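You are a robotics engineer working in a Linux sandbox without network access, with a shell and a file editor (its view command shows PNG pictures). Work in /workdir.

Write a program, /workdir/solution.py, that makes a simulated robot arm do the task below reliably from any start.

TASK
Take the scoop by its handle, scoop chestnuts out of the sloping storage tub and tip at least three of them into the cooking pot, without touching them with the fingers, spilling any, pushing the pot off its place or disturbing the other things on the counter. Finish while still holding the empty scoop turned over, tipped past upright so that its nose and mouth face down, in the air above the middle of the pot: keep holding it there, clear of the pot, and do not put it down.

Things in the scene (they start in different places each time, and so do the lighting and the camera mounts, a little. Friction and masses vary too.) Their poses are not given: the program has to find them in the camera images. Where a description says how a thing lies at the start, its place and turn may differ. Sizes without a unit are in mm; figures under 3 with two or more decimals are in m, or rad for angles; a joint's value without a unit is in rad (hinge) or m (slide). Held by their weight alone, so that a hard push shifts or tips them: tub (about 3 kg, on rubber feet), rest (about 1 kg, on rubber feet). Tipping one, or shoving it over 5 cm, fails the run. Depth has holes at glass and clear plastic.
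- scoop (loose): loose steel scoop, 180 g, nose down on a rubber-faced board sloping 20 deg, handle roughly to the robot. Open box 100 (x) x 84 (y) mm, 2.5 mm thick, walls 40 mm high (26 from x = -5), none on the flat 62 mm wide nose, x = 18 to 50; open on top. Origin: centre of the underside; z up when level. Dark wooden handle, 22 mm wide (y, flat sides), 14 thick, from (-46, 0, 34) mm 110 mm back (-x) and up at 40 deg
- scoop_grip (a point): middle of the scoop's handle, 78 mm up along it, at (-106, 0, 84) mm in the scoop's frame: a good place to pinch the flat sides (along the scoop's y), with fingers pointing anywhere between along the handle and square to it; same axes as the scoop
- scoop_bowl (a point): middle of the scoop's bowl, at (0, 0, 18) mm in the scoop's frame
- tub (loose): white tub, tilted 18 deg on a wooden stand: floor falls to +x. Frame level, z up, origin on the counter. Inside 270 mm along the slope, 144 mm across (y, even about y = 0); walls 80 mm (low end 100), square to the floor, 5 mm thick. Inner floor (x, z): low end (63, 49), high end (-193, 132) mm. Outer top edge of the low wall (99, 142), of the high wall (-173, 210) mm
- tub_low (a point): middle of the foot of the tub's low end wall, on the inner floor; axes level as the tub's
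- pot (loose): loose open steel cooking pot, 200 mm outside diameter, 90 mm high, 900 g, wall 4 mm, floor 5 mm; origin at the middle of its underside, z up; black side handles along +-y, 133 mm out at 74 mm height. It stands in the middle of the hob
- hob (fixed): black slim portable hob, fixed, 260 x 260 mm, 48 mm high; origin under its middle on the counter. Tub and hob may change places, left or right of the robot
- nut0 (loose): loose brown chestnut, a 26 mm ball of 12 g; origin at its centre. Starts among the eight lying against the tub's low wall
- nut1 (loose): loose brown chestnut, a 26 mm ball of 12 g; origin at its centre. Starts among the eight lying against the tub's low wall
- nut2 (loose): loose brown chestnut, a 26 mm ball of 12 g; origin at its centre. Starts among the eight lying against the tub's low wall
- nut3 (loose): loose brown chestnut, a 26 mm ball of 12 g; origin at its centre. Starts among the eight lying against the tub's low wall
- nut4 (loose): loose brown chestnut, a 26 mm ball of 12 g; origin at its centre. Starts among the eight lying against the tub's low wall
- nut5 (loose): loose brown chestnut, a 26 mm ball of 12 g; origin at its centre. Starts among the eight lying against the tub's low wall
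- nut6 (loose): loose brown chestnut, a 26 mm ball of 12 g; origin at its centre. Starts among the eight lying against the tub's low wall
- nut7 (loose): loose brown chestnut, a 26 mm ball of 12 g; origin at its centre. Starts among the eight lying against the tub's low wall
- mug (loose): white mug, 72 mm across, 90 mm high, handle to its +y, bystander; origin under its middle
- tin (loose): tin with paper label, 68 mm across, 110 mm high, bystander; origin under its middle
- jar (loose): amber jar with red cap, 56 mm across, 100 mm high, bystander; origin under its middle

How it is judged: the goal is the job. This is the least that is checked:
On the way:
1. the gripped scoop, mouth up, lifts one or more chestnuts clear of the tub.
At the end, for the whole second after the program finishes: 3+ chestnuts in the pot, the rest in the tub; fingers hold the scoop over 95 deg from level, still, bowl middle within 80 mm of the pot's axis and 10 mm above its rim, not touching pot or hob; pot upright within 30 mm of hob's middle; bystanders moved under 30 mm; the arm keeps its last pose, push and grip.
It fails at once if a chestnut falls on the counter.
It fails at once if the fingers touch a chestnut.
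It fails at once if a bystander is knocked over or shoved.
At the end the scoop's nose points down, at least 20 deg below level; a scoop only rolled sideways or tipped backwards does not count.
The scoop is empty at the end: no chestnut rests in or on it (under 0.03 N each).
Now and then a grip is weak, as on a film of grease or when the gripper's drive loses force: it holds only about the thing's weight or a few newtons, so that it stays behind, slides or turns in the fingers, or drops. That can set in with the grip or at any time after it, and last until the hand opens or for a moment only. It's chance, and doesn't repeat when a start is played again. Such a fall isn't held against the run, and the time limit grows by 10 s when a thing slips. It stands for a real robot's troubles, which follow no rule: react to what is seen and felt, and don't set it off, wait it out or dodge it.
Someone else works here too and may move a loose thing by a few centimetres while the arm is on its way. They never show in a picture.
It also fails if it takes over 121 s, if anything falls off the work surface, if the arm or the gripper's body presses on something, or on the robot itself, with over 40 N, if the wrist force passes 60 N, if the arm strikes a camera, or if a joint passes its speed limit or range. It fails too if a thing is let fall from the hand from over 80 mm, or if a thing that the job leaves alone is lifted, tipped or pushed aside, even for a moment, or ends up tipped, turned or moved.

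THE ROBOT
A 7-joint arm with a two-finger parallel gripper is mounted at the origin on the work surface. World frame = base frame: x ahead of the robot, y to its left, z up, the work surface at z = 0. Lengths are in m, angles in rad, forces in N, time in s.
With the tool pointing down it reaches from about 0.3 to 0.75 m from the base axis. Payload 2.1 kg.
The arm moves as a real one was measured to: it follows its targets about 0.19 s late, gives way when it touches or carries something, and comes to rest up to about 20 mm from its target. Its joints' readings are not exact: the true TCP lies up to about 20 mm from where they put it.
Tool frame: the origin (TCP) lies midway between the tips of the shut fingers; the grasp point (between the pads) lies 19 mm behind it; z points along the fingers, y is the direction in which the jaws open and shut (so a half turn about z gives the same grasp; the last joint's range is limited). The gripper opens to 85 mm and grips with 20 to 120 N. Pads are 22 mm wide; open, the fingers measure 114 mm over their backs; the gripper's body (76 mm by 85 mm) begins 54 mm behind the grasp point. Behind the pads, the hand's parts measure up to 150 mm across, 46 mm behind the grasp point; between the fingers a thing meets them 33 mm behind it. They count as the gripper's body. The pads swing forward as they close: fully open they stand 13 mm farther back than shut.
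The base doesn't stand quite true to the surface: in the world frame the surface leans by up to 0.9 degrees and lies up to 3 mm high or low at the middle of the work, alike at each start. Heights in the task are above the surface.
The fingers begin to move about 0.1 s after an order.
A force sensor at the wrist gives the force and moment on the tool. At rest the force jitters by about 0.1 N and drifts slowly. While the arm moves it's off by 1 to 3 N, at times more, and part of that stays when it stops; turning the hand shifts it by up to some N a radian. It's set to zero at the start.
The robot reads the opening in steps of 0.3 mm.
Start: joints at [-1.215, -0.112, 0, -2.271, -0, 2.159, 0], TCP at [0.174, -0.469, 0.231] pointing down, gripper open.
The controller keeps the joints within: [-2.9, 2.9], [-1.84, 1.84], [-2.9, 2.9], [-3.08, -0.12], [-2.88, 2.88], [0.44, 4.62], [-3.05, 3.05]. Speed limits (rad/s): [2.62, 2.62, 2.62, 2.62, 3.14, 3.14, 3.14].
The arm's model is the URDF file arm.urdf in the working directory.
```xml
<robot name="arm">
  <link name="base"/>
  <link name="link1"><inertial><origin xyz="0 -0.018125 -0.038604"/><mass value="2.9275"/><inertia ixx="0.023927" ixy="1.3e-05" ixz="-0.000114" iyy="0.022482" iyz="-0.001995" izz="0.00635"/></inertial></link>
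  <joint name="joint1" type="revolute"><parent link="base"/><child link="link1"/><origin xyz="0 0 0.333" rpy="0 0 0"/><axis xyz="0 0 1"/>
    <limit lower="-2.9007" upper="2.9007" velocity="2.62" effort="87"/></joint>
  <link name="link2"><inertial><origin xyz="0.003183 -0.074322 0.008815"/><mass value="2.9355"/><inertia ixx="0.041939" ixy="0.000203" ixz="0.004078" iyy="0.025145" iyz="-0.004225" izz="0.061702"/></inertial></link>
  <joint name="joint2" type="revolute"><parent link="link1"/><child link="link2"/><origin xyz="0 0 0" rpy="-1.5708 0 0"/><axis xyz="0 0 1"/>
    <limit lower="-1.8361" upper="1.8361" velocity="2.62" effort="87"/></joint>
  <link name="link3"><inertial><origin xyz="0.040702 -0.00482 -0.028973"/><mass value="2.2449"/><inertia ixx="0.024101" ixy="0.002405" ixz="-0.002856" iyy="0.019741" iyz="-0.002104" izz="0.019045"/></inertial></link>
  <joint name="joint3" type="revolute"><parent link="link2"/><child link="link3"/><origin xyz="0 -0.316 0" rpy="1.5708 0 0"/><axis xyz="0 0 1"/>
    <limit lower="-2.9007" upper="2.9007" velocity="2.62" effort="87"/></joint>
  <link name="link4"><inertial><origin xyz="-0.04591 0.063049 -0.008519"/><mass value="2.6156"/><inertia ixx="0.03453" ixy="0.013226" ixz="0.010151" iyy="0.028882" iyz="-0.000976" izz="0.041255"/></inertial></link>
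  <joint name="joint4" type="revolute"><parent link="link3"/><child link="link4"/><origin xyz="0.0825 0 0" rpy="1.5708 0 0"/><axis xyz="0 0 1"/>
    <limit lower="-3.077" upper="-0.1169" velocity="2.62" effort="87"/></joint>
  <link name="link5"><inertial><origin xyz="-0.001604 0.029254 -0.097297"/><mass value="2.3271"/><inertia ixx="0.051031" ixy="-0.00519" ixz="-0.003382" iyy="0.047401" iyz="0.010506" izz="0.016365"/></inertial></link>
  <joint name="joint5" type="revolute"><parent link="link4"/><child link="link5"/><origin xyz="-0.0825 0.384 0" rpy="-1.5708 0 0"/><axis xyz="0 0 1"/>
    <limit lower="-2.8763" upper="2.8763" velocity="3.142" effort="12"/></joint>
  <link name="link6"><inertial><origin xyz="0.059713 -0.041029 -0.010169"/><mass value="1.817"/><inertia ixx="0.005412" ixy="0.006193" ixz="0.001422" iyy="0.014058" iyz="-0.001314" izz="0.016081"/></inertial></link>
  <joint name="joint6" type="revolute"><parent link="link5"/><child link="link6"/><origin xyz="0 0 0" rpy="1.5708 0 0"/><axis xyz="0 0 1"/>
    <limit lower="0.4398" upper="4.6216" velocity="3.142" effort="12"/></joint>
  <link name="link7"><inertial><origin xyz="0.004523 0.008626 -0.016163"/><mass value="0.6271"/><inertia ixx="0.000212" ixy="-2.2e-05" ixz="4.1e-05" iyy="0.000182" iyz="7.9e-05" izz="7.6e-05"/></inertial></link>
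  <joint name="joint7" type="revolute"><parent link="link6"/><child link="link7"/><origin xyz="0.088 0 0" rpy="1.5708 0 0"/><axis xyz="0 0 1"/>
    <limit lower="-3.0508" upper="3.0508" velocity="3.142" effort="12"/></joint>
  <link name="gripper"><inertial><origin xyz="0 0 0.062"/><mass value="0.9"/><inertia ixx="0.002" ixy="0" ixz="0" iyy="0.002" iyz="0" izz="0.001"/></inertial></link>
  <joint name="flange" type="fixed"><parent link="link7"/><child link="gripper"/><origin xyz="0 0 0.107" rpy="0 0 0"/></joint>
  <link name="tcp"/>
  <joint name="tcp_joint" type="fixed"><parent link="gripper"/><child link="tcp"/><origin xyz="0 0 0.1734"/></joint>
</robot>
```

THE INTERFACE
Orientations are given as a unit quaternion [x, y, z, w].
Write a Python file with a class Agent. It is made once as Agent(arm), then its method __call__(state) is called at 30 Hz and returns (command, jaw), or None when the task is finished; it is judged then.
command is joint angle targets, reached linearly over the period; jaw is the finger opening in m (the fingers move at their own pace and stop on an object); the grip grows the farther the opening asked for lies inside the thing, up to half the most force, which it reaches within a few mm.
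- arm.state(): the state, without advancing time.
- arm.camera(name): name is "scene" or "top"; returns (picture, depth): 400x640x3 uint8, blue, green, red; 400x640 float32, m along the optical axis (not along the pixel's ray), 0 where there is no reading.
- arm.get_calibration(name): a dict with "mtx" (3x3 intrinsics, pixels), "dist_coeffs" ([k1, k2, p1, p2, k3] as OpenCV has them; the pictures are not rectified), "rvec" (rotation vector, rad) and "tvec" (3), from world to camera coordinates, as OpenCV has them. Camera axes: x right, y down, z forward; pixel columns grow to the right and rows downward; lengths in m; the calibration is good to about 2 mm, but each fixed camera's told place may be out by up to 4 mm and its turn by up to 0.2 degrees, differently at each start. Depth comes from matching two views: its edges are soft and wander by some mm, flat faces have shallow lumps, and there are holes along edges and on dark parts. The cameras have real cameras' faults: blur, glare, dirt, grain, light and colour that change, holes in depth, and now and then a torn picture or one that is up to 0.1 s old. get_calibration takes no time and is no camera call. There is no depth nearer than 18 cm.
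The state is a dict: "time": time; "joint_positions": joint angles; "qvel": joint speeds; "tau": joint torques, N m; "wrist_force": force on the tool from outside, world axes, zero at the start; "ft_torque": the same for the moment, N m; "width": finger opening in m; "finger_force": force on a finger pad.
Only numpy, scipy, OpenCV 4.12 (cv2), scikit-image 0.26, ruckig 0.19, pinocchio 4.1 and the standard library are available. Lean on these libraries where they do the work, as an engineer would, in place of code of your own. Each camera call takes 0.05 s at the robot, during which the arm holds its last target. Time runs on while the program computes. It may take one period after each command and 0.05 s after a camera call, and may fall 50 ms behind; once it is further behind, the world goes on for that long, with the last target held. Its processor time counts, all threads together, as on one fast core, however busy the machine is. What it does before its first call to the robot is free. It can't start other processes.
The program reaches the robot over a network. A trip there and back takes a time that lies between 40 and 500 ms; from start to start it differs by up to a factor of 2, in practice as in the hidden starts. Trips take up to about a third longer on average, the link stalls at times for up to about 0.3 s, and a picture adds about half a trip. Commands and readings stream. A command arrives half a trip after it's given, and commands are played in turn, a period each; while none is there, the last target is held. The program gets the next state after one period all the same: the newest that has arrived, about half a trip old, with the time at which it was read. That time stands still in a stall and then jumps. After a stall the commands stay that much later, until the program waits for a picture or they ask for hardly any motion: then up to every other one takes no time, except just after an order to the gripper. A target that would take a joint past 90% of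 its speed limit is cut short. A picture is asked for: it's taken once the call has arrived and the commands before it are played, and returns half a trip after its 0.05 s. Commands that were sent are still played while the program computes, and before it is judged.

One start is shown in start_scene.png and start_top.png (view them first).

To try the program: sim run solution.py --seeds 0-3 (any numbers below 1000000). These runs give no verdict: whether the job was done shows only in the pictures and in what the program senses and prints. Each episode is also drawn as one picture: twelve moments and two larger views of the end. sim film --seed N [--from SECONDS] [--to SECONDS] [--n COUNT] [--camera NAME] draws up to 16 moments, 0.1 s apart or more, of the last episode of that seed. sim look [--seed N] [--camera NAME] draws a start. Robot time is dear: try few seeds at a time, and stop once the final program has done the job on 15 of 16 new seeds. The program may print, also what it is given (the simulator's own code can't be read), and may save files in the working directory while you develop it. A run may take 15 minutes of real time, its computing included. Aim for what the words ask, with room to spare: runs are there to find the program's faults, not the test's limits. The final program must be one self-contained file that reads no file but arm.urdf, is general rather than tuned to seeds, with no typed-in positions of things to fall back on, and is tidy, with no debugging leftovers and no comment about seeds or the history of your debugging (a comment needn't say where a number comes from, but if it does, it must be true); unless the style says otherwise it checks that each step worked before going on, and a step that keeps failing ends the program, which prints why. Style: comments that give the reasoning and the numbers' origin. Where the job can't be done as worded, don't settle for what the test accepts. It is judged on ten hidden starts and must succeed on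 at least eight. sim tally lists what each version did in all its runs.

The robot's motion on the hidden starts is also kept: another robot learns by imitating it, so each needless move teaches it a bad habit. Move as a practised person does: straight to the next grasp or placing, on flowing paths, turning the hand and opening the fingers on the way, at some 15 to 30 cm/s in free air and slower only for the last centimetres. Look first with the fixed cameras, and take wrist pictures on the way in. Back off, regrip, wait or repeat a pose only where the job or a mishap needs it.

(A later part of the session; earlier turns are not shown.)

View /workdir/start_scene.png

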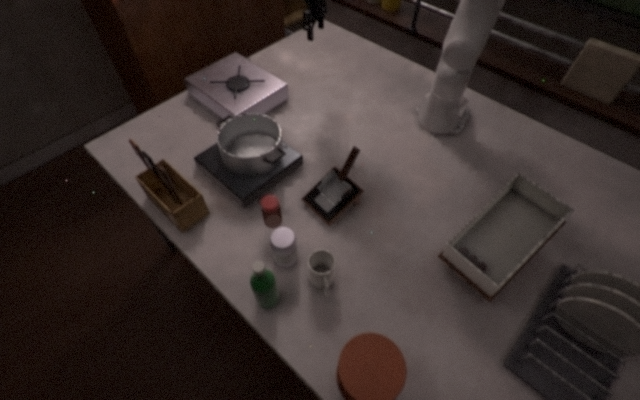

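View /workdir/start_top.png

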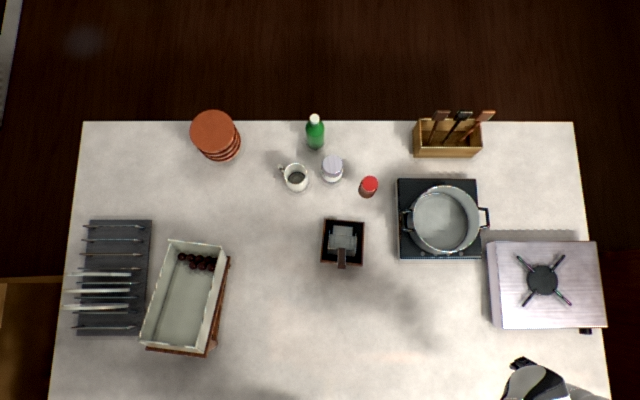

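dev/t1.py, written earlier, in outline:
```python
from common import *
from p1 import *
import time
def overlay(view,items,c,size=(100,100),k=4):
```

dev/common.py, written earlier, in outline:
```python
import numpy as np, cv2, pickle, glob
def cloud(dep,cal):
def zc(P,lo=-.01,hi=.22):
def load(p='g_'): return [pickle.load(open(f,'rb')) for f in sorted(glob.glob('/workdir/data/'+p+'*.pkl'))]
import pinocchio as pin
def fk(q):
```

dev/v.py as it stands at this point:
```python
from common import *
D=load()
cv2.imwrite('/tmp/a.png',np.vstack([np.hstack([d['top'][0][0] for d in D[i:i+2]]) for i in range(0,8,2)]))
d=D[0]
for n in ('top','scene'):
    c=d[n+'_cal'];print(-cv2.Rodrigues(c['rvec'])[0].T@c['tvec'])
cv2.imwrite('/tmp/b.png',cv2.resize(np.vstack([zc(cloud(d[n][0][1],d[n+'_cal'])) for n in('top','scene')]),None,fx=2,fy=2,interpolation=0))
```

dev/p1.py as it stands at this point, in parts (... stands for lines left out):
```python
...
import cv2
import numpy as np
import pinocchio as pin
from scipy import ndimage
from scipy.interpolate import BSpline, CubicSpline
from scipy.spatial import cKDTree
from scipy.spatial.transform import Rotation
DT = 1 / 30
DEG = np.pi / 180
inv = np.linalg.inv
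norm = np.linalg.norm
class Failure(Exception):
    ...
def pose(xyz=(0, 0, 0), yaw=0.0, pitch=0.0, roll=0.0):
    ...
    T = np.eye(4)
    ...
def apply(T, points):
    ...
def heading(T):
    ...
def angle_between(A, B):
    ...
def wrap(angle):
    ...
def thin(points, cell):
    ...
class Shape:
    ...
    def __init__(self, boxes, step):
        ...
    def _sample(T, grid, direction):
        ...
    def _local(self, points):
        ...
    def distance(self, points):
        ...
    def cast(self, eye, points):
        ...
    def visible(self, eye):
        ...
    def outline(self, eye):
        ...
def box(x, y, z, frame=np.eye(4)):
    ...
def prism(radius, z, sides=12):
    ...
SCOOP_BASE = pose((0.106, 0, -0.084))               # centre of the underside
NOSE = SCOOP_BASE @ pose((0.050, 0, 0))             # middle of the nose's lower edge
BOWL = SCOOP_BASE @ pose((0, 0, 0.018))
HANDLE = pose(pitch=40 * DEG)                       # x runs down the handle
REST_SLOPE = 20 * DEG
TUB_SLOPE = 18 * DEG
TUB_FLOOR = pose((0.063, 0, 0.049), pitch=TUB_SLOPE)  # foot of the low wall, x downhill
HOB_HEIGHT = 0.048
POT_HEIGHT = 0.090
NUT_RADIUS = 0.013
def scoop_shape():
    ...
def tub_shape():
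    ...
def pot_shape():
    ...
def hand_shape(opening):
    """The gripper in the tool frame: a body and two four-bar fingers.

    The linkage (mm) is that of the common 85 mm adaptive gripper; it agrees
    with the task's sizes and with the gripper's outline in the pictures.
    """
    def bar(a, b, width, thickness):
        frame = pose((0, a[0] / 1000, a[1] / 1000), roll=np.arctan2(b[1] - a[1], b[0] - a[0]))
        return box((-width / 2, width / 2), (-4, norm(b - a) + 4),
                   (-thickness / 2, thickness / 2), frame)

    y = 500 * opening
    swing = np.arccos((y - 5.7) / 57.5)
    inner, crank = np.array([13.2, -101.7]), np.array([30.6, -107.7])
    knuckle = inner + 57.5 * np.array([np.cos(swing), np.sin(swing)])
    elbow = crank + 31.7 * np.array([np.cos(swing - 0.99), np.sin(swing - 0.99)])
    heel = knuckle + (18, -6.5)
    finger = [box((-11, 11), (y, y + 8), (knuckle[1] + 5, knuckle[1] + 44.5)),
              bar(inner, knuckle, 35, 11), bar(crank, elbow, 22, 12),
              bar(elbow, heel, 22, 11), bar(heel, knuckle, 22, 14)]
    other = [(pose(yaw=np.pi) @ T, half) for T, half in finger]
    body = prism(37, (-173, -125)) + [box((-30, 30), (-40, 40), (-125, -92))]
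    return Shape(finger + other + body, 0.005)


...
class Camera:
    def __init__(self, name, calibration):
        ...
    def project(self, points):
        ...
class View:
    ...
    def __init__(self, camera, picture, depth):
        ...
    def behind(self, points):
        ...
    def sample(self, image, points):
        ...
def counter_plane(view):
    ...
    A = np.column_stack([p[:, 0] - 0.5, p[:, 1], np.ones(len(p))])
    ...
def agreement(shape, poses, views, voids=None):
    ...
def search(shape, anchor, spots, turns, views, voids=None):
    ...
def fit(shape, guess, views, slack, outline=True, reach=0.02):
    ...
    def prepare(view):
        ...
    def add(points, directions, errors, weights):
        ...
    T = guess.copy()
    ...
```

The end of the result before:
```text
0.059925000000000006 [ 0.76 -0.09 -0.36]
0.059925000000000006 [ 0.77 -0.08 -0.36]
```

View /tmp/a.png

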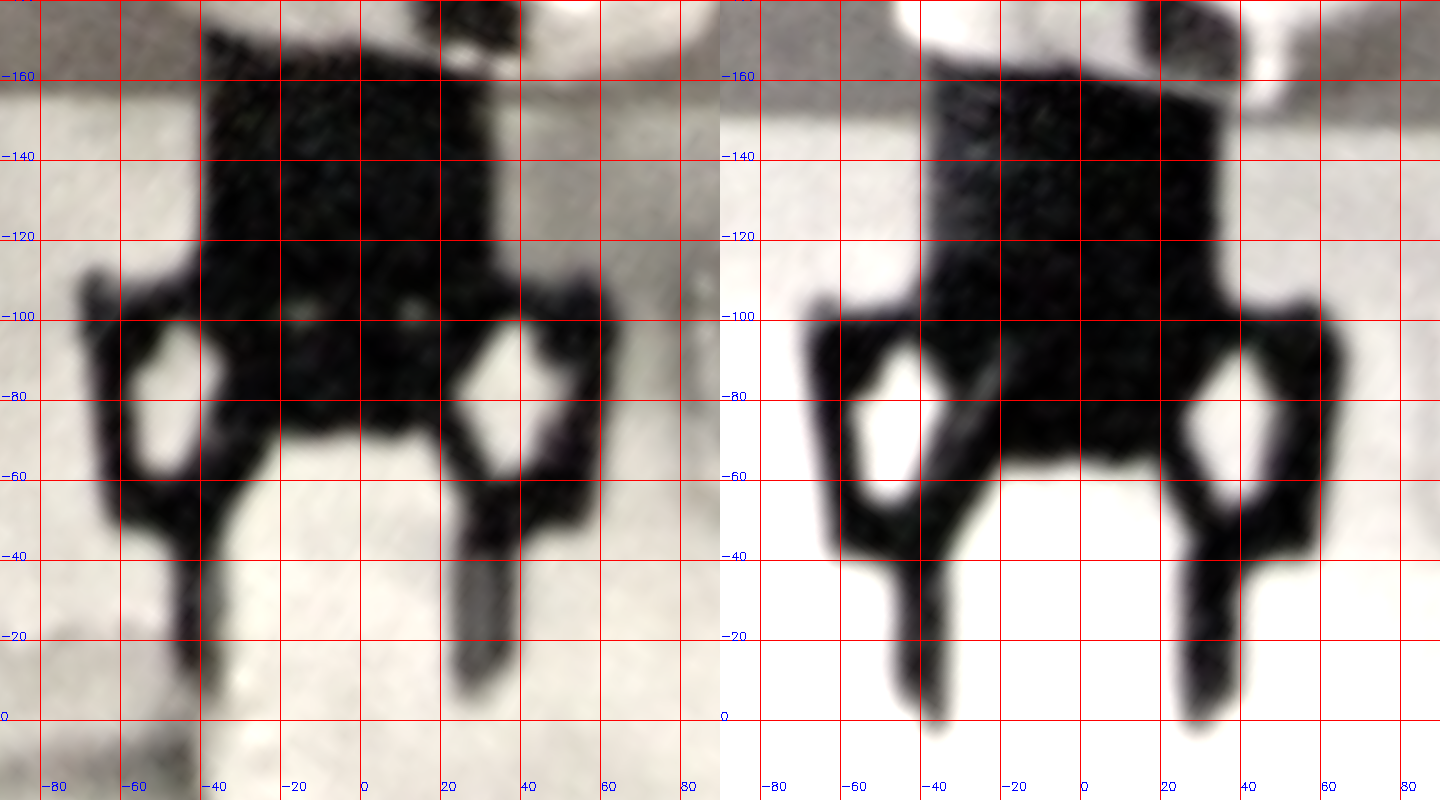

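```bash
cd /workdir; cat > dev/t3.py <<'E'
from t1 import *
rows=[]
for k in (1,3):
  ims=[np.full((700,520,3),255,np.uint8) for i in range(3)]
  def dr(L,col,r):
    for im,(a,b,o) in zip(ims,[(0,2,660),(1,2,660),(0,1,350)]):
        for p in L*2500: cv2.circle(im,(int(p[a]+260),int(p[b]+o)),r,col,-1)
  for j,d in enumerate(load('i_')):
    p=d['pics'][k]
    if j==0: dr(hand_shape(p['st']['width']).points,(200,200,200),2)
    c=Camera('scene',d['cal']['scene']); pl=counter_plane(View(c,*d['pics'][0]['scene'])); c.depth_scale=c.eye[2]/(c.eye[2]-pl[2])
    v=View(c,*p['scene']); F=fk(p['st']['joint_positions']); L=apply(inv(F),v.points); L=L[(abs(L[:,:2])<.1).all(1)&(L[:,2]>-.26)&(L[:,2]<.015)]
    dr(L,COL[j],1)
  for im in ims[:2]:
    for z in range(0,260,20): cv2.putText(im,'-%d'%z,(0,int(664-z*2.5)),0,.4,(0,0,0))
  rows.append(np.hstack(ims))
cv2.imwrite('/tmp/a.png',np.vstack(rows))
E
python dev/t3.py
```

View /tmp/a.png

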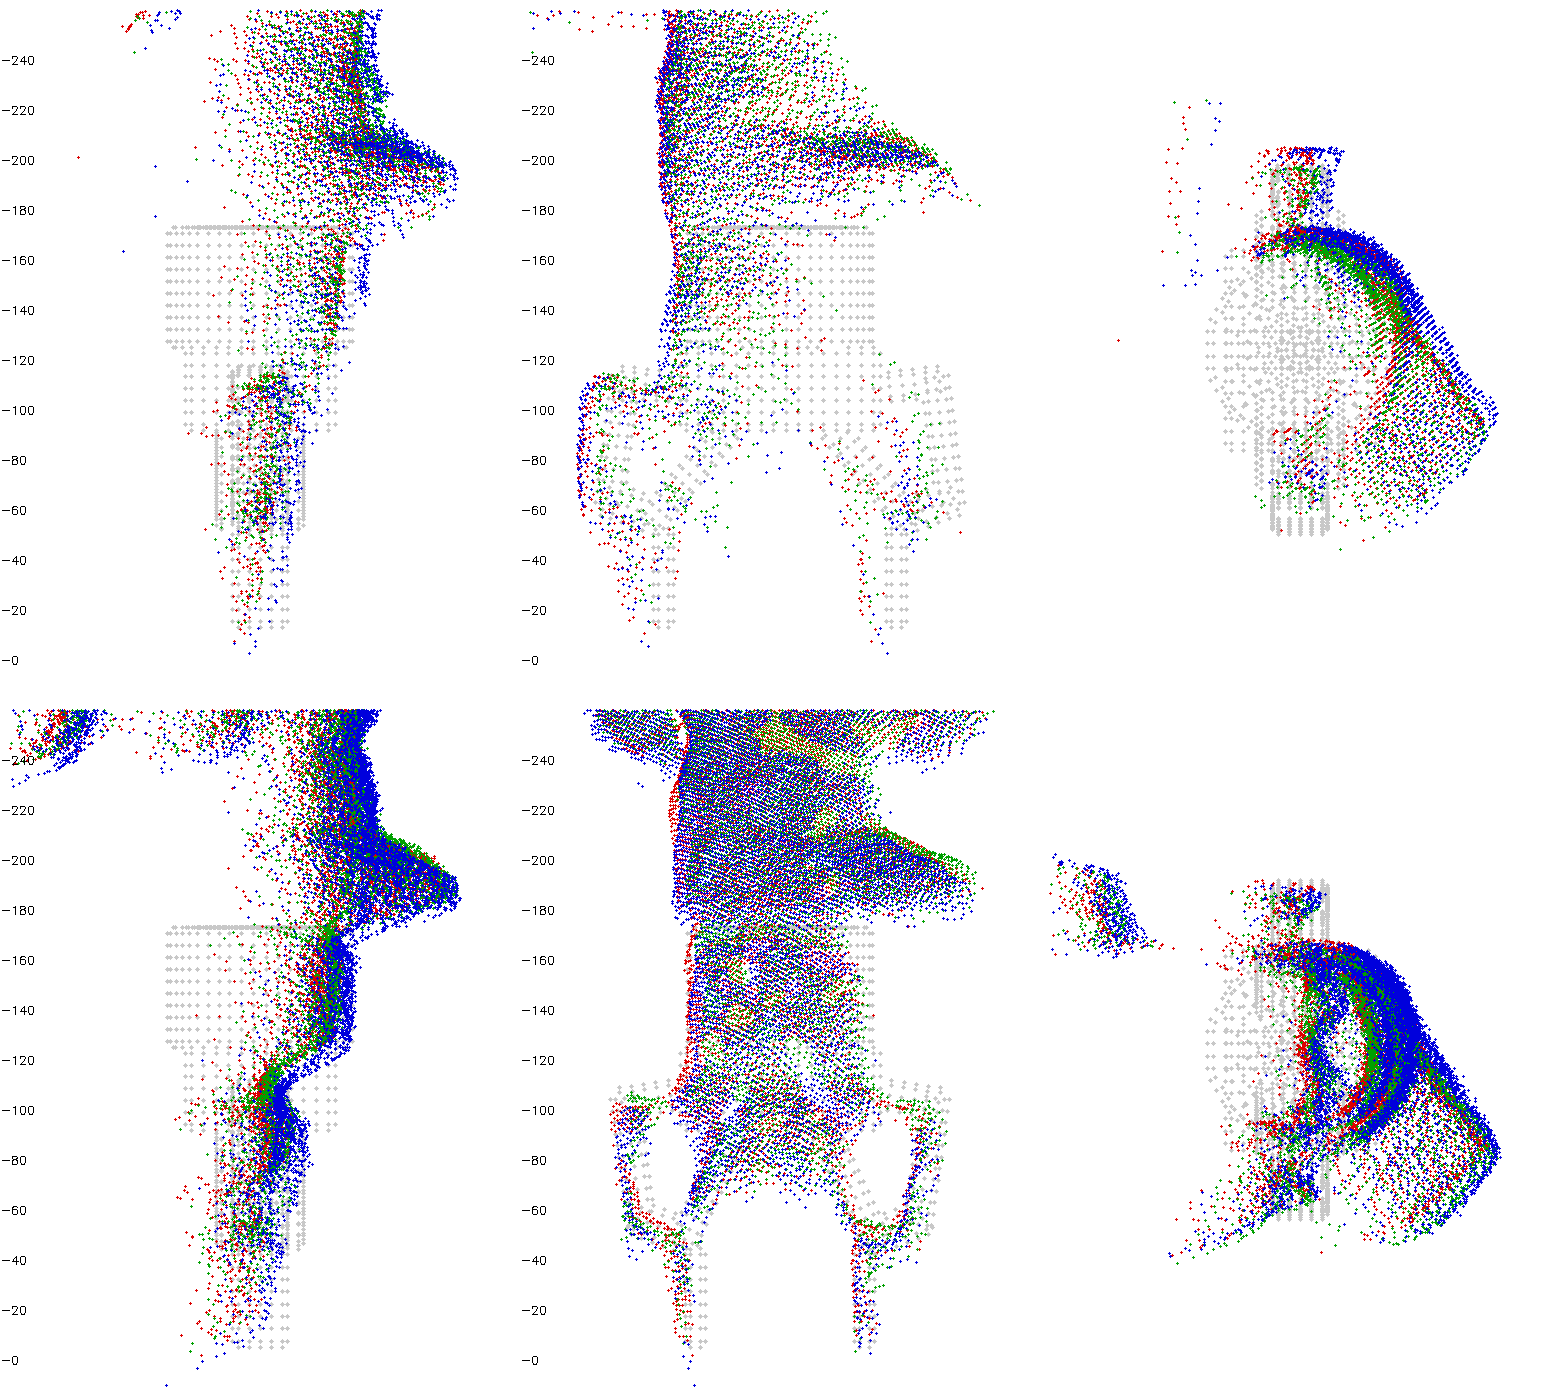

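```bash
cd /workdir; python - <<'E'
s=open('dev/p1.py').read()
s=s.replace('''    body = prism(37, (-173, -125)) + [box((-30, 30), (-40, 40), (-125, -92))]
    return Shape(finger + other + body, 0.005)''','''    body = prism(37, (-180, -121)) + [box((-17, 17), (-38, 38), (-121, -100)),
                                      box((-17, 17), (-24, 24), (-100, -78))]
    wrist = prism(43, (-250, -180)) + [
        box((30, 88), (-30, 30), (-198, -180), pose(yaw=45 * DEG)),
        box((30, 92), (-30, 30), (0, 16), pose((0, 0, -0.226), yaw=45 * DEG, pitch=-17 * DEG))]
    return Shape(finger + other + body + wrist, 0.005)''')
s=s.replace("np.array([30.6, -107.7])","np.array([30.6, -106.0])").replace("(y, y + 8)","(y, y + 10)")
open('dev/p1.py','w').write(s)
E
python dev/t1.py | tail -12
cat > dev/t4.py <<'E'
from t1 import *
from common import _m,_d,_f
lo,hi=_m.lowerPositionLimit,_m.upperPositionLimit
def ik(T,q,n=4):
    q=q.copy()
    for i in range(n):
        C=fk(q); e=np.r_[T[:3,3]-C[:3,3],pin.log3(T[:3,:3]@C[:3,:3].T)]
        J=pin.computeFrameJacobian(_m,_d,q,_f,pin.LOCAL_WORLD_ALIGNED); P=J.T@inv(J@J.T+1e-4*np.eye(6))
        z=.1*(np.maximum(lo+.5-q,0)-np.maximum(q-hi+.5,0)); dq=P@e+z-P@J@z; q=np.clip(q+dq*min(1,.3/abs(dq).max()),lo,hi)
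    return q,norm(e)
for al in(70,):
  H=pose(pitch=(al-90)*DEG)@pose(roll=np.pi)@pose((0,0,.019))
  for pot,tub in [((.56,-.22),(.52,.37)),((.61,-.31),(.52,.3)),((.48,.39),(.68,-.18))]:
    q0,e=ik(pose((*tub,.2),pitch=-12*DEG)@inv(NOSE)@H,np.array([0,0,0,-2,0,2,0.]),40); print(al,pot,q0)
    for yaw in range(-180,181,20):
        q=q0; Q=[q]; E=0; y=yaw*DEG; d=np.array([np.cos(y),np.sin(y)])
        for u in np.linspace(0,1,30):
            q,e=ik(pose((*((1-u)*np.array(tub)+u*(pot-.015*d)),.2-.03*u),yaw=u*y,pitch=-12*DEG)@inv(NOSE)@H,q); Q.append(q);E=max(E,e)
        for u in np.linspace(0,1,30):
            q,e=ik(pose((*(pot-(.015+.02*u)*d),.17+.02*u*u),yaw=y,pitch=(-12+120*u)*DEG)@inv(NOSE)@H,q); Q.append(q);E=max(E,e)
        Q=np.array(Q); fk(q)
        if E<.003: print(yaw,'marg %.2f len %.2f step %.2f'%(np.minimum(Q-lo,hi-Q).min(),norm(np.diff(Q,axis=0),axis=1).sum(),abs(np.diff(Q,axis=0)).max()),q,_d.oMi[7].translation,_d.oMi[6].translation,_d.oMi[4].translation)
E
python dev/t4.py
```

View /tmp/b.png

```text
[-9.44  9.61  2.63] [ 0.87  1.38 -0.  ] [0.32 0.39] 0.040024518966674805 [-4.72  6.54 -0.48]
[-9.43  8.75  2.12] [ 0.62  1.48 -0.19] [0.27 0.48] 0.043680667877197266 [-5.21  7.1  -1.22]
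[-10.62   6.05   2.32] [0.39 1.25 0.11] [0.34 0.44] 0.04421710968017578 [-8.3   4.46 -0.03]
[-9.38  3.74 -1.99] [0.35 0.9  0.29] [0.52 0.68] 0.04657149314880371 [-11.11   3.17   1.97]
[-6.13  6.39  3.15] [ 0.97  1.04 -0.04] [0.4  0.41] 0.04063224792480469 [-2.35  3.88  0.75]
[-7.83  5.36  2.48] [ 0.61  1.44 -0.1 ] [0.39 0.45] 0.04176902770996094 [-3.54  2.83 -0.59]
[-7.51  3.91  3.61] [0.46 0.94 0.03] [0.37 0.41] 0.04158592224121094 [-6.04  0.84  1.75]
[-7.01  1.01 -1.2 ] [0.27 0.8  0.38] [0.64 0.75] 0.04864907264709473 [-9.19  0.51  2.8 ]
[-1.94  9.58  0.29] [0.91 1.38 0.19] [0.29 0.44] 0.039328813552856445 [ 3.01  6.82 -3.2 ]
[-1.31  9.39  0.47] [ 0.94  1.31 -0.23] [0.32 0.41] 0.041474103927612305 [ 3.55  7.24 -3.22]
[-4.02  5.55  0.85] [0.31 1.47 0.3 ] [0.33 0.41] 0.04352283477783203 [-0.76  4.69 -1.63]
[-4.87  3.11  6.66] [0.2  0.48 0.21] [0.6  0.59] 0.04237484931945801 [-3.91  2.37  1.34]
70 (0.56, -0.22) [ 0.02 -0.4   0.91 -2.57 -0.28  2.64  1.18]
-100 marg 0.49 len 5.62 step 0.12 [-1.46  1.35  1.22 -1.03  0.29  1.26  1.37] [ 0.5  -0.57  0.32] [ 0.41 -0.55  0.34] [ 0.11 -0.3   0.38]
80 marg 0.01 len 8.82 step 0.19 [ 2.67 -0.74 -2.22 -1.74 -1.65  0.88 -0.78] [0.62 0.13 0.32] [0.56 0.14 0.38] [ 0.25 -0.06  0.53]
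70 (0.61, -0.31) [ 0.12 -0.55  0.74 -2.75 -0.12  2.71  0.95]
70 (0.48, 0.39) [ 0.07 -0.23 -0.42 -2.6   0.4   2.89 -0.72]
-60 marg 0.22 len 8.00 step 0.17 [-2.48 -0.75  2.38 -1.62  1.62  0.93  0.82] [0.66 0.08 0.32] [0.6  0.05 0.38] [0.24 0.11 0.52]
-40 marg 0.16 len 7.69 step 0.13 [-2.74 -1.16  2.52 -0.82  1.76  0.7   1.1 ] [0.75 0.16 0.32] [0.7  0.1  0.36] [0.31 0.08 0.4 ]
120 marg 0.46 len 5.75 step 0.10 [ 1.52  1.08 -0.6  -0.98 -0.8   1.14 -1.17] [0.3  0.7  0.32] [0.23 0.66 0.36] [0.06 0.31 0.42]
140 marg 0.48 len 6.75 step 0.15 [ 1.77  0.65 -0.62 -1.7  -1.03  1.51 -0.93] [0.21 0.62 0.32] [0.16 0.56 0.37] [-0.    0.25  0.54]
```

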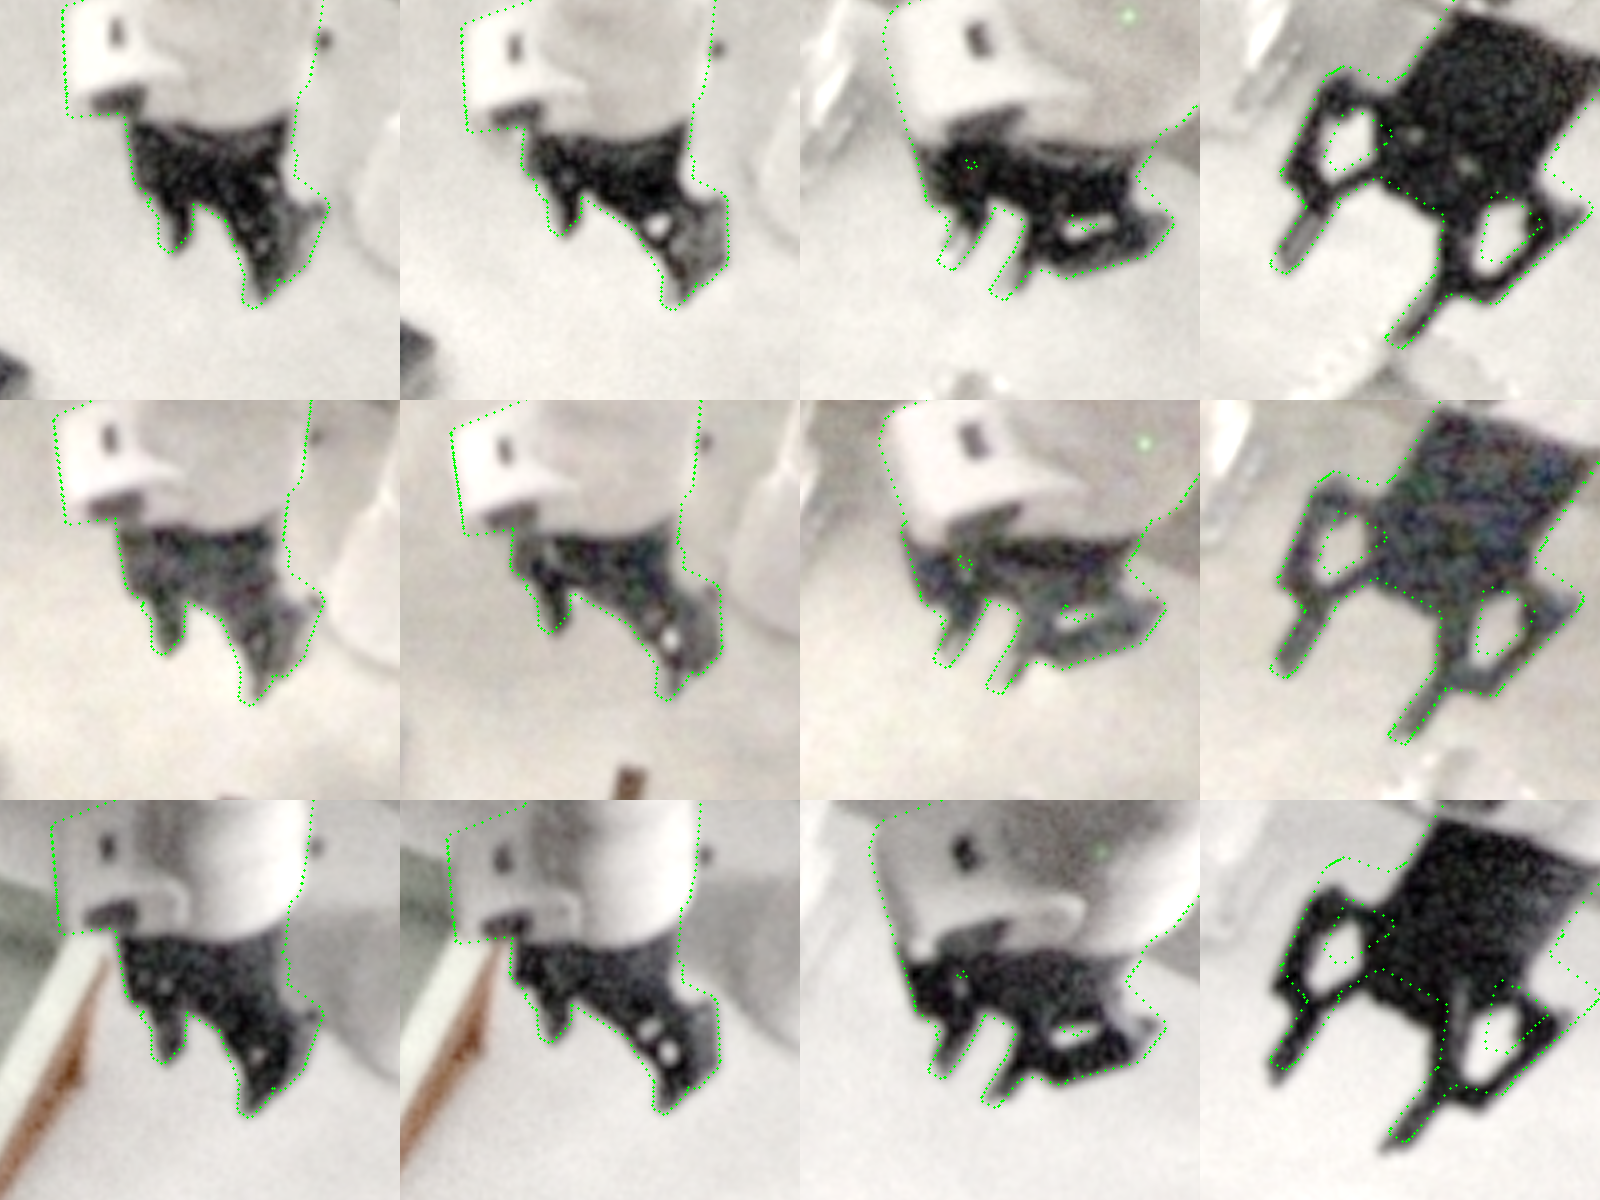

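```bash
cd /workdir; export OMP_NUM_THREADS=1 OPENBLAS_NUM_THREADS=1; cat > dev/t4.py <<'E'
from t1 import *
from common import _m,_d,_f
lo,hi=_m.lowerPositionLimit,_m.upperPositionLimit
def ik(T,q,q3,n=5):
    q=q.copy(); q[2]=q3
    for i in range(n):
        C=fk(q); e=np.r_[T[:3,3]-C[:3,3],pin.log3(T[:3,:3]@C[:3,:3].T)]
        J=pin.computeFrameJacobian(_m,_d,q,_f,pin.LOCAL_WORLD_ALIGNED).copy(); J[:,2]=0; dq=J.T@inv(J@J.T+1e-4*np.eye(6))@e
        q=q+dq*min(1,.3/abs(dq).max())
    return q,norm(e)
for al in(55,70):
  H=pose(pitch=(al-90)*DEG)@pose(roll=np.pi)@pose((0,0,.019))
  for pot,tub in [((.56,-.22),(.52,.37)),((.61,-.31),(.52,.3)),((.48,.39),(.68,-.18))]:
    q0,e=ik(pose((*tub,.2),pitch=-12*DEG)@inv(NOSE)@H,np.array([0,0,0,-2,0,2,0.]),0,40); print(al,pot,q0)
    for yaw in range(-180,181,15):
      best=None
      for q3 in(-.9,-.6,-.3,0,.3,.6,.9):
        q=q0; Q=[q]; E=0; y=yaw*DEG; d=np.array([np.cos(y),np.sin(y)])
        for u in np.linspace(0,1,20):
            q,e=ik(pose((*((1-u)*np.array(tub)+u*(pot-.015*d)),.2-.03*u),yaw=u*y,pitch=-12*DEG)@inv(NOSE)@H,q,q3*u); Q.append(q);E=max(E,e)
        for u in np.linspace(0,1,20):
            q,e=ik(pose((*(pot-(.015+.02*u)*d),.17+.02*u*u),yaw=y,pitch=(-12+120*u)*DEG)@inv(NOSE)@H,q,q3); Q.append(q);E=max(E,e)
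        Q=np.array(Q); fk(q); mg=np.minimum(Q-lo,hi-Q).min(); ln=norm(np.diff(Q,axis=0),axis=1).sum(); c=ln+10*max(0,.25-mg)
        if E<.003 and mg>0 and(best is None or c<best[0]): best=(c,yaw,'marg %.2f len %.2f step %.2f'%(mg,ln,abs(np.diff(Q,axis=0)).max()),Q[20],q,_d.oMi[7].translation.copy(),_d.oMi[6].translation.copy())
      if best: print(*best[1:])
E
python dev/t4.py
```

```text
55 (0.56, -0.22) [ 1.01 -0.23  0.   -2.57 -1.23  2.42  1.96]
-120 marg 0.50 len 5.71 step 0.22 [ 0.33  0.85 -0.3  -1.08 -0.43  1.41  2.21] [-0.7   0.47 -0.3  -1.69  1.18  1.31  0.85] [ 0.39 -0.52  0.39] [ 0.34 -0.47  0.44]
-105 marg 0.50 len 5.02 step 0.12 [ 0.21  0.5   0.   -1.62 -0.71  1.64  2.27] [-0.91  0.73  0.   -1.24  1.    1.14  0.94] [ 0.47 -0.55  0.39] [ 0.41 -0.52  0.44]
55 (0.61, -0.31) [ 0.88 -0.42  0.   -2.75 -1.28  2.51  1.9 ]
55 (0.48, 0.39) [-0.28 -0.2   0.   -2.56  1.65  2.94 -1.85]
120 marg 0.45 len 5.62 step 0.13 [ 0.11  0.5   0.   -1.63  0.74  1.68 -2.25] [ 1.2   0.87  0.   -1.01 -1.02  1.07 -1.01] [0.31 0.69 0.39] [0.25 0.64 0.43]
135 marg 0.47 len 6.21 step 0.24 [-0.02  0.85  0.3  -1.09  0.45  1.44 -2.18] [ 1.01  0.56  0.3  -1.55 -1.19  1.26 -0.88] [0.24 0.63 0.39] [0.2  0.57 0.44]
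70 (0.56, -0.22) [ 0.94 -0.23  0.   -2.52 -0.78  2.49  1.52]
-135 marg 0.31 len 7.80 step 0.57 [-0.05  1.15  0.3  -0.42 -0.66  1.15  2.34] [-1.28  0.34  0.3  -2.06  1.32  1.52  0.76] [ 0.31 -0.47  0.32] [ 0.27 -0.43  0.39]
-120 marg 0.55 len 5.33 step 0.16 [ 0.29  0.66 -0.3  -1.32 -0.29  1.65  2.19] [-0.74  0.59 -0.3  -1.67  1.36  1.13  0.81] [ 0.38 -0.53  0.32] [ 0.33 -0.49  0.38]
-105 marg 0.55 len 4.90 step 0.12 [ 0.12  0.39  0.   -1.73 -0.53  1.84  2.17] [-0.94  0.86  0.   -1.18  1.18  1.    0.97] [ 0.47 -0.56  0.32] [ 0.4  -0.54  0.37]
60 marg 0.01 len 10.53 step 0.45 [-1.65  0.51  0.9  -1.8   0.15  1.98 -1.91] [-0.28  1.11  0.9  -1.09 -1.87  0.6  -0.98] [0.74 0.09 0.32] [0.67 0.12 0.37]
75 marg 0.00 len 9.49 step 0.46 [-0.84  0.6   0.   -1.38  0.46  1.64 -2.26] [ 0.23  0.6   0.   -1.62 -1.23  1.21 -0.85] [0.65 0.12 0.32] [0.59 0.14 0.38]
90 marg 0.02 len 11.01 step 0.51 [-0.78  0.97  0.   -0.74  0.4   1.31 -2.33] [ 0.26  0.36  0.   -2.   -1.36  1.42 -0.76] [0.56 0.13 0.32] [0.5  0.13 0.39]
70 (0.61, -0.31) [ 0.82 -0.41  0.   -2.7  -0.77  2.55  1.41]
-120 marg 0.37 len 5.81 step 0.32 [ 0.12  0.89 -0.3  -0.94 -0.27  1.57  2.03] [-0.84  0.95 -0.3  -1.09  1.52  1.04  1.04] [ 0.43 -0.62  0.32] [ 0.37 -0.58  0.37]
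60 marg 0.00 len 10.43 step 0.46 [-1.47  0.9   0.9  -1.24 -0.12  1.75 -1.78] [-0.24  1.31  0.9  -0.69 -2.21  0.78 -1.27] [ 0.79 -0.    0.32] [0.71 0.04 0.35]
70 (0.48, 0.39) [-0.33 -0.21  0.   -2.57  0.63  2.85 -0.9 ]
-60 marg 0.24 len 8.71 step 0.42 [ 1.13  0.71  0.   -1.19 -0.45  1.56  2.25] [ 0.09  0.6   0.   -1.63  1.26  1.25  0.86] [0.66 0.08 0.32] [0.6  0.05 0.38]
-45 marg 0.21 len 8.00 step 0.35 [ 0.92  0.46  0.3  -1.63 -0.65  1.76  2.22] [-0.04  0.93  0.3  -1.12  1.02  1.11  1.05] [0.73 0.14 0.32] [0.68 0.09 0.37]
120 marg 0.49 len 5.58 step 0.17 [ 0.19  0.39  0.   -1.72  0.55  1.86 -2.13] [ 1.22  1.01  0.   -0.94 -1.23  0.95 -1.06] [0.3  0.7  0.32] [0.24 0.66 0.36]
135 marg 0.50 len 5.89 step 0.20 [ 0.02  0.66  0.3  -1.31  0.3   1.67 -2.15] [ 1.05  0.68  0.3  -1.53 -1.38  1.09 -0.86] [0.23 0.64 0.32] [0.18 0.59 0.38]
```

```bash
cd /workdir; export OMP_NUM_THREADS=1 OPENBLAS_NUM_THREADS=1; cat > dev/t4.py <<'E'
from t1 import *
from common import _m,_d,_f
lo,hi=_m.lowerPositionLimit,_m.upperPositionLimit
def ik(T,q,n=4):
    q=q.copy()
    for i in range(n):
        C=fk(q); e=np.r_[T[:3,3]-C[:3,3],pin.log3(T[:3,:3]@C[:3,:3].T)]
        J=pin.computeFrameJacobian(_m,_d,q,_f,pin.LOCAL_WORLD_ALIGNED); P=J.T@inv(J@J.T+1e-4*np.eye(6))
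        dq=P@e; z=(6*(np.maximum(lo+.5-q,0)-np.maximum(q-hi+.5,0))-q*[0,0,1.5,0,.3,0,0])*min(norm(dq),.3); dq+=z-P@J@z; q=q+dq*min(1,.3/abs(dq).max())
    return q,norm(e)
for al in(75,):
  H=pose(pitch=(al-90)*DEG)@pose(roll=np.pi)@pose((0,0,.019))
  for pot,tub in [((.56,-.22),(.56,.37)),((.63,-.33),(.56,.3)),((.48,.39),(.7,-.18)),((.48,.22),(.52,-.17)),((.48,-.2),(.52,.3))]:
    q0,e=ik(pose((*tub,.19),pitch=-12*DEG)@inv(NOSE)@H,np.array([0,0,0,-2,0,2,0.]),40); print(al,pot,q0); r=np.arctan2(pot[1],pot[0])
    for y1 in range(-180,181,20):
      best=None
      for y0 in range(-80,81,20):
        q=q0; Q=[q]; E=0
        for u in np.linspace(0,1,20):
            q,e=ik(pose((*((1-u)*np.array(tub)+u*np.array(pot)),.19-.02*u),yaw=u*(r+y0*DEG),pitch=-12*DEG)@inv(NOSE)@H,q); Q.append(q);E=max(E,e)
        for u in np.linspace(0,1,20):
            y=r+(y0+(y1-y0)*u)*DEG; d=np.array([np.cos(y),np.sin(y)])
            q,e=ik(pose((*(pot-.03*u*d),.17+.02*u*u),yaw=y,pitch=(-12+120*u)*DEG)@inv(NOSE)@H,q); Q.append(q);E=max(E,e)
        Q=np.array(Q); fk(q); mg=np.minimum(Q-lo,hi-Q)[10:].min(); ln=norm(np.diff(Q,axis=0),axis=1).sum(); c=ln+10*max(0,.25-mg)
        if E<.003 and mg>0 and(best is None or c<best[0]): best=(c,y0,y1,'marg %.2f len %.2f step %.2f'%(mg,ln,abs(np.diff(Q,axis=0)).max()),Q[20],q,_d.oMi[7].translation.copy())
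      if best: print(*best[1:])
E
python dev/t4.py
```

```text
75 (0.56, -0.22) [ 0.26 -0.17  0.58 -2.45 -0.49  2.57  1.23]
-60 -160 marg 0.22 len 5.21 step 0.21 [ 0.03  0.03  0.04 -2.24 -0.6   2.21  1.87] [-0.62 -0.29 -0.12 -2.86  2.36  1.97  0.37] [ 0.2  -0.21  0.3 ]
-60 -140 marg 0.49 len 4.54 step 0.16 [ 0.03  0.03  0.04 -2.24 -0.6   2.21  1.87] [-0.83 -0.02 -0.14 -2.59  1.83  1.68  0.55] [ 0.22 -0.33  0.3 ]
-60 -120 marg 0.54 len 4.18 step 0.16 [ 0.03  0.03  0.04 -2.24 -0.6   2.21  1.87] [-0.94  0.28 -0.09 -2.19  1.51  1.43  0.68] [ 0.28 -0.44  0.3 ]
-60 -100 marg 0.54 len 4.10 step 0.16 [ 0.03  0.03  0.04 -2.24 -0.6   2.21  1.87] [-0.99  0.59 -0.01 -1.7   1.31  1.19  0.81] [ 0.37 -0.53  0.3 ]
-60 -80 marg 0.49 len 4.56 step 0.15 [ 0.03  0.03  0.04 -2.24 -0.6   2.21  1.87] [-1.    1.02  0.13 -0.99  1.18  0.93  1.06] [ 0.49 -0.57  0.3 ]
20 80 marg 0.06 len 6.62 step 0.20 [ 0.1  -0.55 -0.79 -2.83 -0.31  2.8  -0.38] [ 0.28  1.02 -0.18 -0.99 -1.14  0.95 -1.07] [0.75 0.09 0.3 ]
-40 100 marg 0.38 len 6.72 step 0.37 [-0.07 -0.22  0.04 -2.56 -0.67  2.47  1.55] [ 0.32  0.59 -0.09 -1.7  -1.27  1.23 -0.82] [0.63 0.13 0.3 ]
-40 120 marg 0.38 len 6.54 step 0.39 [-0.07 -0.22  0.04 -2.56 -0.67  2.47  1.55] [ 0.3   0.27 -0.02 -2.19 -1.5   1.45 -0.68] [0.51 0.14 0.3 ]
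-40 140 marg 0.38 len 6.78 step 0.41 [-0.07 -0.22  0.04 -2.56 -0.67  2.47  1.55] [ 0.21 -0.02  0.01 -2.59 -1.84  1.68 -0.55] [0.39 0.1  0.3 ]
-20 160 marg 0.21 len 7.19 step 0.47 [-0.11 -0.42 -0.12 -2.8  -0.69  2.72  1.08] [-0.02 -0.29  0.01 -2.86 -2.37  1.95 -0.38] [0.29 0.02 0.3 ]
75 (0.63, -0.33) [ 0.19 -0.34  0.55 -2.63 -0.3   2.67  0.99]
-40 -160 marg 0.38 len 6.14 step 0.25 [-0.27  0.07  0.07 -2.23 -0.66  2.47  1.47] [-0.79  0.    0.05 -2.53  2.46  2.01  0.37] [ 0.27 -0.28  0.3 ]
-60 -140 marg 0.51 len 5.44 step 0.16 [-0.13  0.3   0.02 -1.87 -0.58  2.17  1.75] [-1.    0.21  0.07 -2.28  1.93  1.79  0.6 ] [ 0.28 -0.41  0.3 ]
-60 -120 marg 0.51 len 4.88 step 0.15 [-0.13  0.3   0.02 -1.87 -0.58  2.17  1.75] [-1.14  0.5   0.14 -1.86  1.55  1.57  0.79] [ 0.33 -0.52  0.3 ]
-60 -100 marg 0.51 len 4.63 step 0.15 [-0.13  0.3   0.02 -1.87 -0.58  2.17  1.75] [-1.17  0.9   0.23 -1.23  1.28  1.33  1.04] [ 0.41 -0.61  0.3 ]
80 100 marg 0.27 len 8.13 step 0.26 [-0.72  0.62 -0.22 -1.36  0.6   1.8  -2.01] [ 0.22  0.9  -0.26 -1.23 -1.26  1.34 -1.04] [0.74 0.01 0.3 ]
80 120 marg 0.27 len 8.53 step 0.26 [-0.72  0.62 -0.22 -1.36  0.6   1.8  -2.01] [ 0.19  0.5  -0.16 -1.86 -1.55  1.58 -0.79] [0.62 0.03 0.3 ]
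0 140 marg 0.19 len 7.39 step 0.34 [-0.11 -0.15 -0.39 -2.59 -0.19  2.92  0.14] [ 0.08  0.21 -0.11 -2.28 -1.93  1.8  -0.6 ] [0.49 0.   0.3 ]
-20 160 marg 0.27 len 8.13 step 0.55 [-0.33 -0.09 -0.03 -2.48 -0.59  2.76  0.98] [-0.12  0.   -0.1  -2.53 -2.46  2.01 -0.37] [ 0.39 -0.06  0.3 ]
75 (0.48, 0.39) [-0.11 -0.13 -0.23 -2.49  0.37  2.79 -0.66]
20 -160 marg 0.23 len 7.15 step 0.48 [ 0.48 -0.36  0.06 -2.75  0.64  2.74 -1.05] [ 0.34 -0.24  0.01 -2.81  2.39  1.95  0.38] [0.3  0.08 0.3 ]
20 -140 marg 0.23 len 6.59 step 0.45 [ 0.48 -0.36  0.06 -2.75  0.64  2.74 -1.05] [ 0.12  0.01 -0.   -2.54  1.86  1.69  0.56] [0.41 0.04 0.3 ]
20 -120 marg 0.23 len 6.31 step 0.42 [ 0.48 -0.36  0.06 -2.75  0.64  2.74 -1.05] [ 0.01  0.31  0.04 -2.14  1.51  1.47  0.69] [0.54 0.04 0.3 ]
20 -100 marg 0.23 len 6.41 step 0.38 [ 0.48 -0.36  0.06 -2.75  0.64  2.74 -1.05] [-0.01  0.63  0.1  -1.64  1.28  1.24  0.85] [0.65 0.08 0.3 ]
-40 -80 marg 0.18 len 6.53 step 0.22 [ 0.11 -0.3   0.91 -2.54 -0.33  2.58  1.3 ] [ 0.04  1.11  0.21 -0.85  1.16  0.95  1.15] [0.75 0.15 0.3 ]
40 80 marg 0.37 len 5.11 step 0.21 [ 0.37 -0.18 -0.02 -2.51  0.68  2.47 -1.55] [ 1.31  1.11 -0.18 -0.85 -1.18  0.94 -1.14] [0.31 0.7  0.3 ]
40 100 marg 0.37 len 4.63 step 0.21 [ 0.37 -0.18 -0.02 -2.51  0.68  2.47 -1.55] [ 1.31  0.63 -0.02 -1.64 -1.31  1.21 -0.84] [0.21 0.63 0.3 ]
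40 120 marg 0.37 len 4.70 step 0.21 [ 0.37 -0.18 -0.02 -2.51  0.68  2.47 -1.55] [ 1.27  0.31  0.05 -2.14 -1.53  1.45 -0.69] [0.14 0.52 0.3 ]
40 140 marg 0.37 len 5.05 step 0.21 [ 0.37 -0.18 -0.02 -2.51  0.68  2.47 -1.55] [ 1.16  0.01  0.09 -2.54 -1.86  1.69 -0.56] [0.12 0.4  0.3 ]
40 160 marg 0.27 len 5.68 step 0.23 [ 0.37 -0.18 -0.02 -2.51  0.68  2.47 -1.55] [ 0.95 -0.24  0.07 -2.81 -2.38  1.96 -0.37] [0.14 0.27 0.3 ]
75 (0.48, 0.22) [-0.24 -0.74 -0.36 -2.98  0.01  2.68 -0.57]
40 -160 marg 0.00 len 7.17 step 0.37 [ 0.38 -0.48 -0.39 -2.78  0.41  2.5  -1.43] [ 0.02 -0.54 -0.07 -3.07  2.24  1.95  0.44] [ 0.22 -0.03  0.3 ]
60 -140 marg 0.21 len 7.60 step 0.36 [ 0.27 -0.17 -0.35 -2.45  0.53  2.23 -1.9 ] [-0.21 -0.18 -0.09 -2.77  1.71  1.61  0.54] [ 0.33 -0.1   0.3 ]
60 -120 marg 0.21 len 7.28 step 0.34 [ 0.27 -0.17 -0.35 -2.45  0.53  2.23 -1.9 ] [-0.26  0.14 -0.07 -2.37  1.41  1.38  0.61] [ 0.45 -0.14  0.3 ]
60 -100 marg 0.21 len 7.17 step 0.31 [ 0.27 -0.17 -0.35 -2.45  0.53  2.23 -1.9 ] [-0.25  0.44 -0.03 -1.93  1.22  1.16  0.71] [ 0.57 -0.13  0.3 ]
60 -80 marg 0.21 len 7.42 step 0.29 [ 0.27 -0.17 -0.35 -2.45  0.53  2.23 -1.9 ] [-0.26  0.77  0.12 -1.41  1.06  0.95  0.86] [ 0.68 -0.08  0.3 ]
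60 80 marg 0.21 len 5.21 step 0.14 [ 0.27 -0.17 -0.35 -2.45  0.53  2.23 -1.9 ] [ 1.02  0.76  0.02 -1.4  -1.12  0.9  -0.83] [0.39 0.57 0.3 ]
60 100 marg 0.21 len 4.87 step 0.14 [ 0.27 -0.17 -0.35 -2.45  0.53  2.23 -1.9 ] [ 1.    0.45  0.15 -1.93 -1.25  1.13 -0.7 ] [0.28 0.52 0.3 ]
60 120 marg 0.21 len 4.84 step 0.14 [ 0.27 -0.17 -0.35 -2.45  0.53  2.23 -1.9 ] [ 0.96  0.15  0.24 -2.37 -1.42  1.36 -0.61] [0.19 0.43 0.3 ]
60 140 marg 0.21 len 5.09 step 0.14 [ 0.27 -0.17 -0.35 -2.45  0.53  2.23 -1.9 ] [ 0.86 -0.18  0.3  -2.77 -1.7   1.65 -0.54] [0.13 0.32 0.3 ]
40 160 marg 0.01 len 5.26 step 0.22 [ 0.38 -0.48 -0.39 -2.78  0.41  2.5  -1.43] [ 0.7  -0.55  0.22 -3.07 -2.22  2.   -0.4 ] [0.12 0.19 0.3 ]
75 (0.48, -0.2) [ 0.24 -0.46  0.59 -2.71 -0.19  2.65  0.98]
-60 -140 marg 0.29 len 4.58 step 0.14 [-0.12 -0.18  0.24 -2.47 -0.55  2.22  1.91] [-0.81 -0.2  -0.33 -2.78  1.68  1.65  0.54] [ 0.14 -0.31  0.3 ]
-60 -120 marg 0.34 len 4.35 step 0.14 [-0.12 -0.18  0.24 -2.47 -0.55  2.22  1.91] [-0.91  0.14 -0.27 -2.39  1.41  1.35  0.6 ] [ 0.19 -0.42  0.3 ]
-60 -100 marg 0.34 len 4.38 step 0.14 [-0.12 -0.18  0.24 -2.47 -0.55  2.22  1.91] [-0.96  0.43 -0.17 -1.95  1.24  1.12  0.68] [ 0.29 -0.5   0.3 ]
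-60 -80 marg 0.34 len 4.72 step 0.14 [-0.12 -0.18  0.24 -2.47 -0.55  2.22  1.91] [-0.98  0.74 -0.04 -1.43  1.11  0.9   0.81] [ 0.4  -0.55  0.3 ]
-40 -60 marg 0.18 len 5.70 step 0.22 [-0.19 -0.48  0.24 -2.79 -0.51  2.46  1.51] [-1.    1.35  0.38 -0.46  0.99  0.62  1.29] [ 0.53 -0.56  0.3 ]
80 60 marg 0.00 len 9.78 step 0.36 [-0.18  0.12 -0.75 -2.12  0.57  1.96 -2.22] [ 0.21  1.35 -0.37 -0.46 -1.    0.62 -1.28] [0.76 0.02 0.3 ]
-40 80 marg 0.19 len 5.96 step 0.29 [-0.19 -0.48  0.24 -2.79 -0.51  2.46  1.51] [ 0.27  0.74 -0.06 -1.44 -1.07  0.93 -0.83] [0.67 0.1  0.3 ]
-40 100 marg 0.19 len 5.83 step 0.31 [-0.19 -0.48  0.24 -2.79 -0.51  2.46  1.51] [ 0.28  0.43  0.04 -1.95 -1.21  1.16 -0.7 ] [0.56 0.15 0.3 ]
-40 120 marg 0.19 len 5.98 step 0.34 [-0.19 -0.48  0.24 -2.79 -0.51  2.46  1.51] [ 0.3   0.13  0.08 -2.39 -1.4   1.37 -0.61] [0.43 0.16 0.3 ]
-40 140 marg 0.19 len 6.31 step 0.36 [-0.19 -0.48  0.24 -2.79 -0.51  2.46  1.51] [ 0.24 -0.19  0.11 -2.79 -1.69  1.61 -0.54] [0.31 0.12 0.3 ]
```

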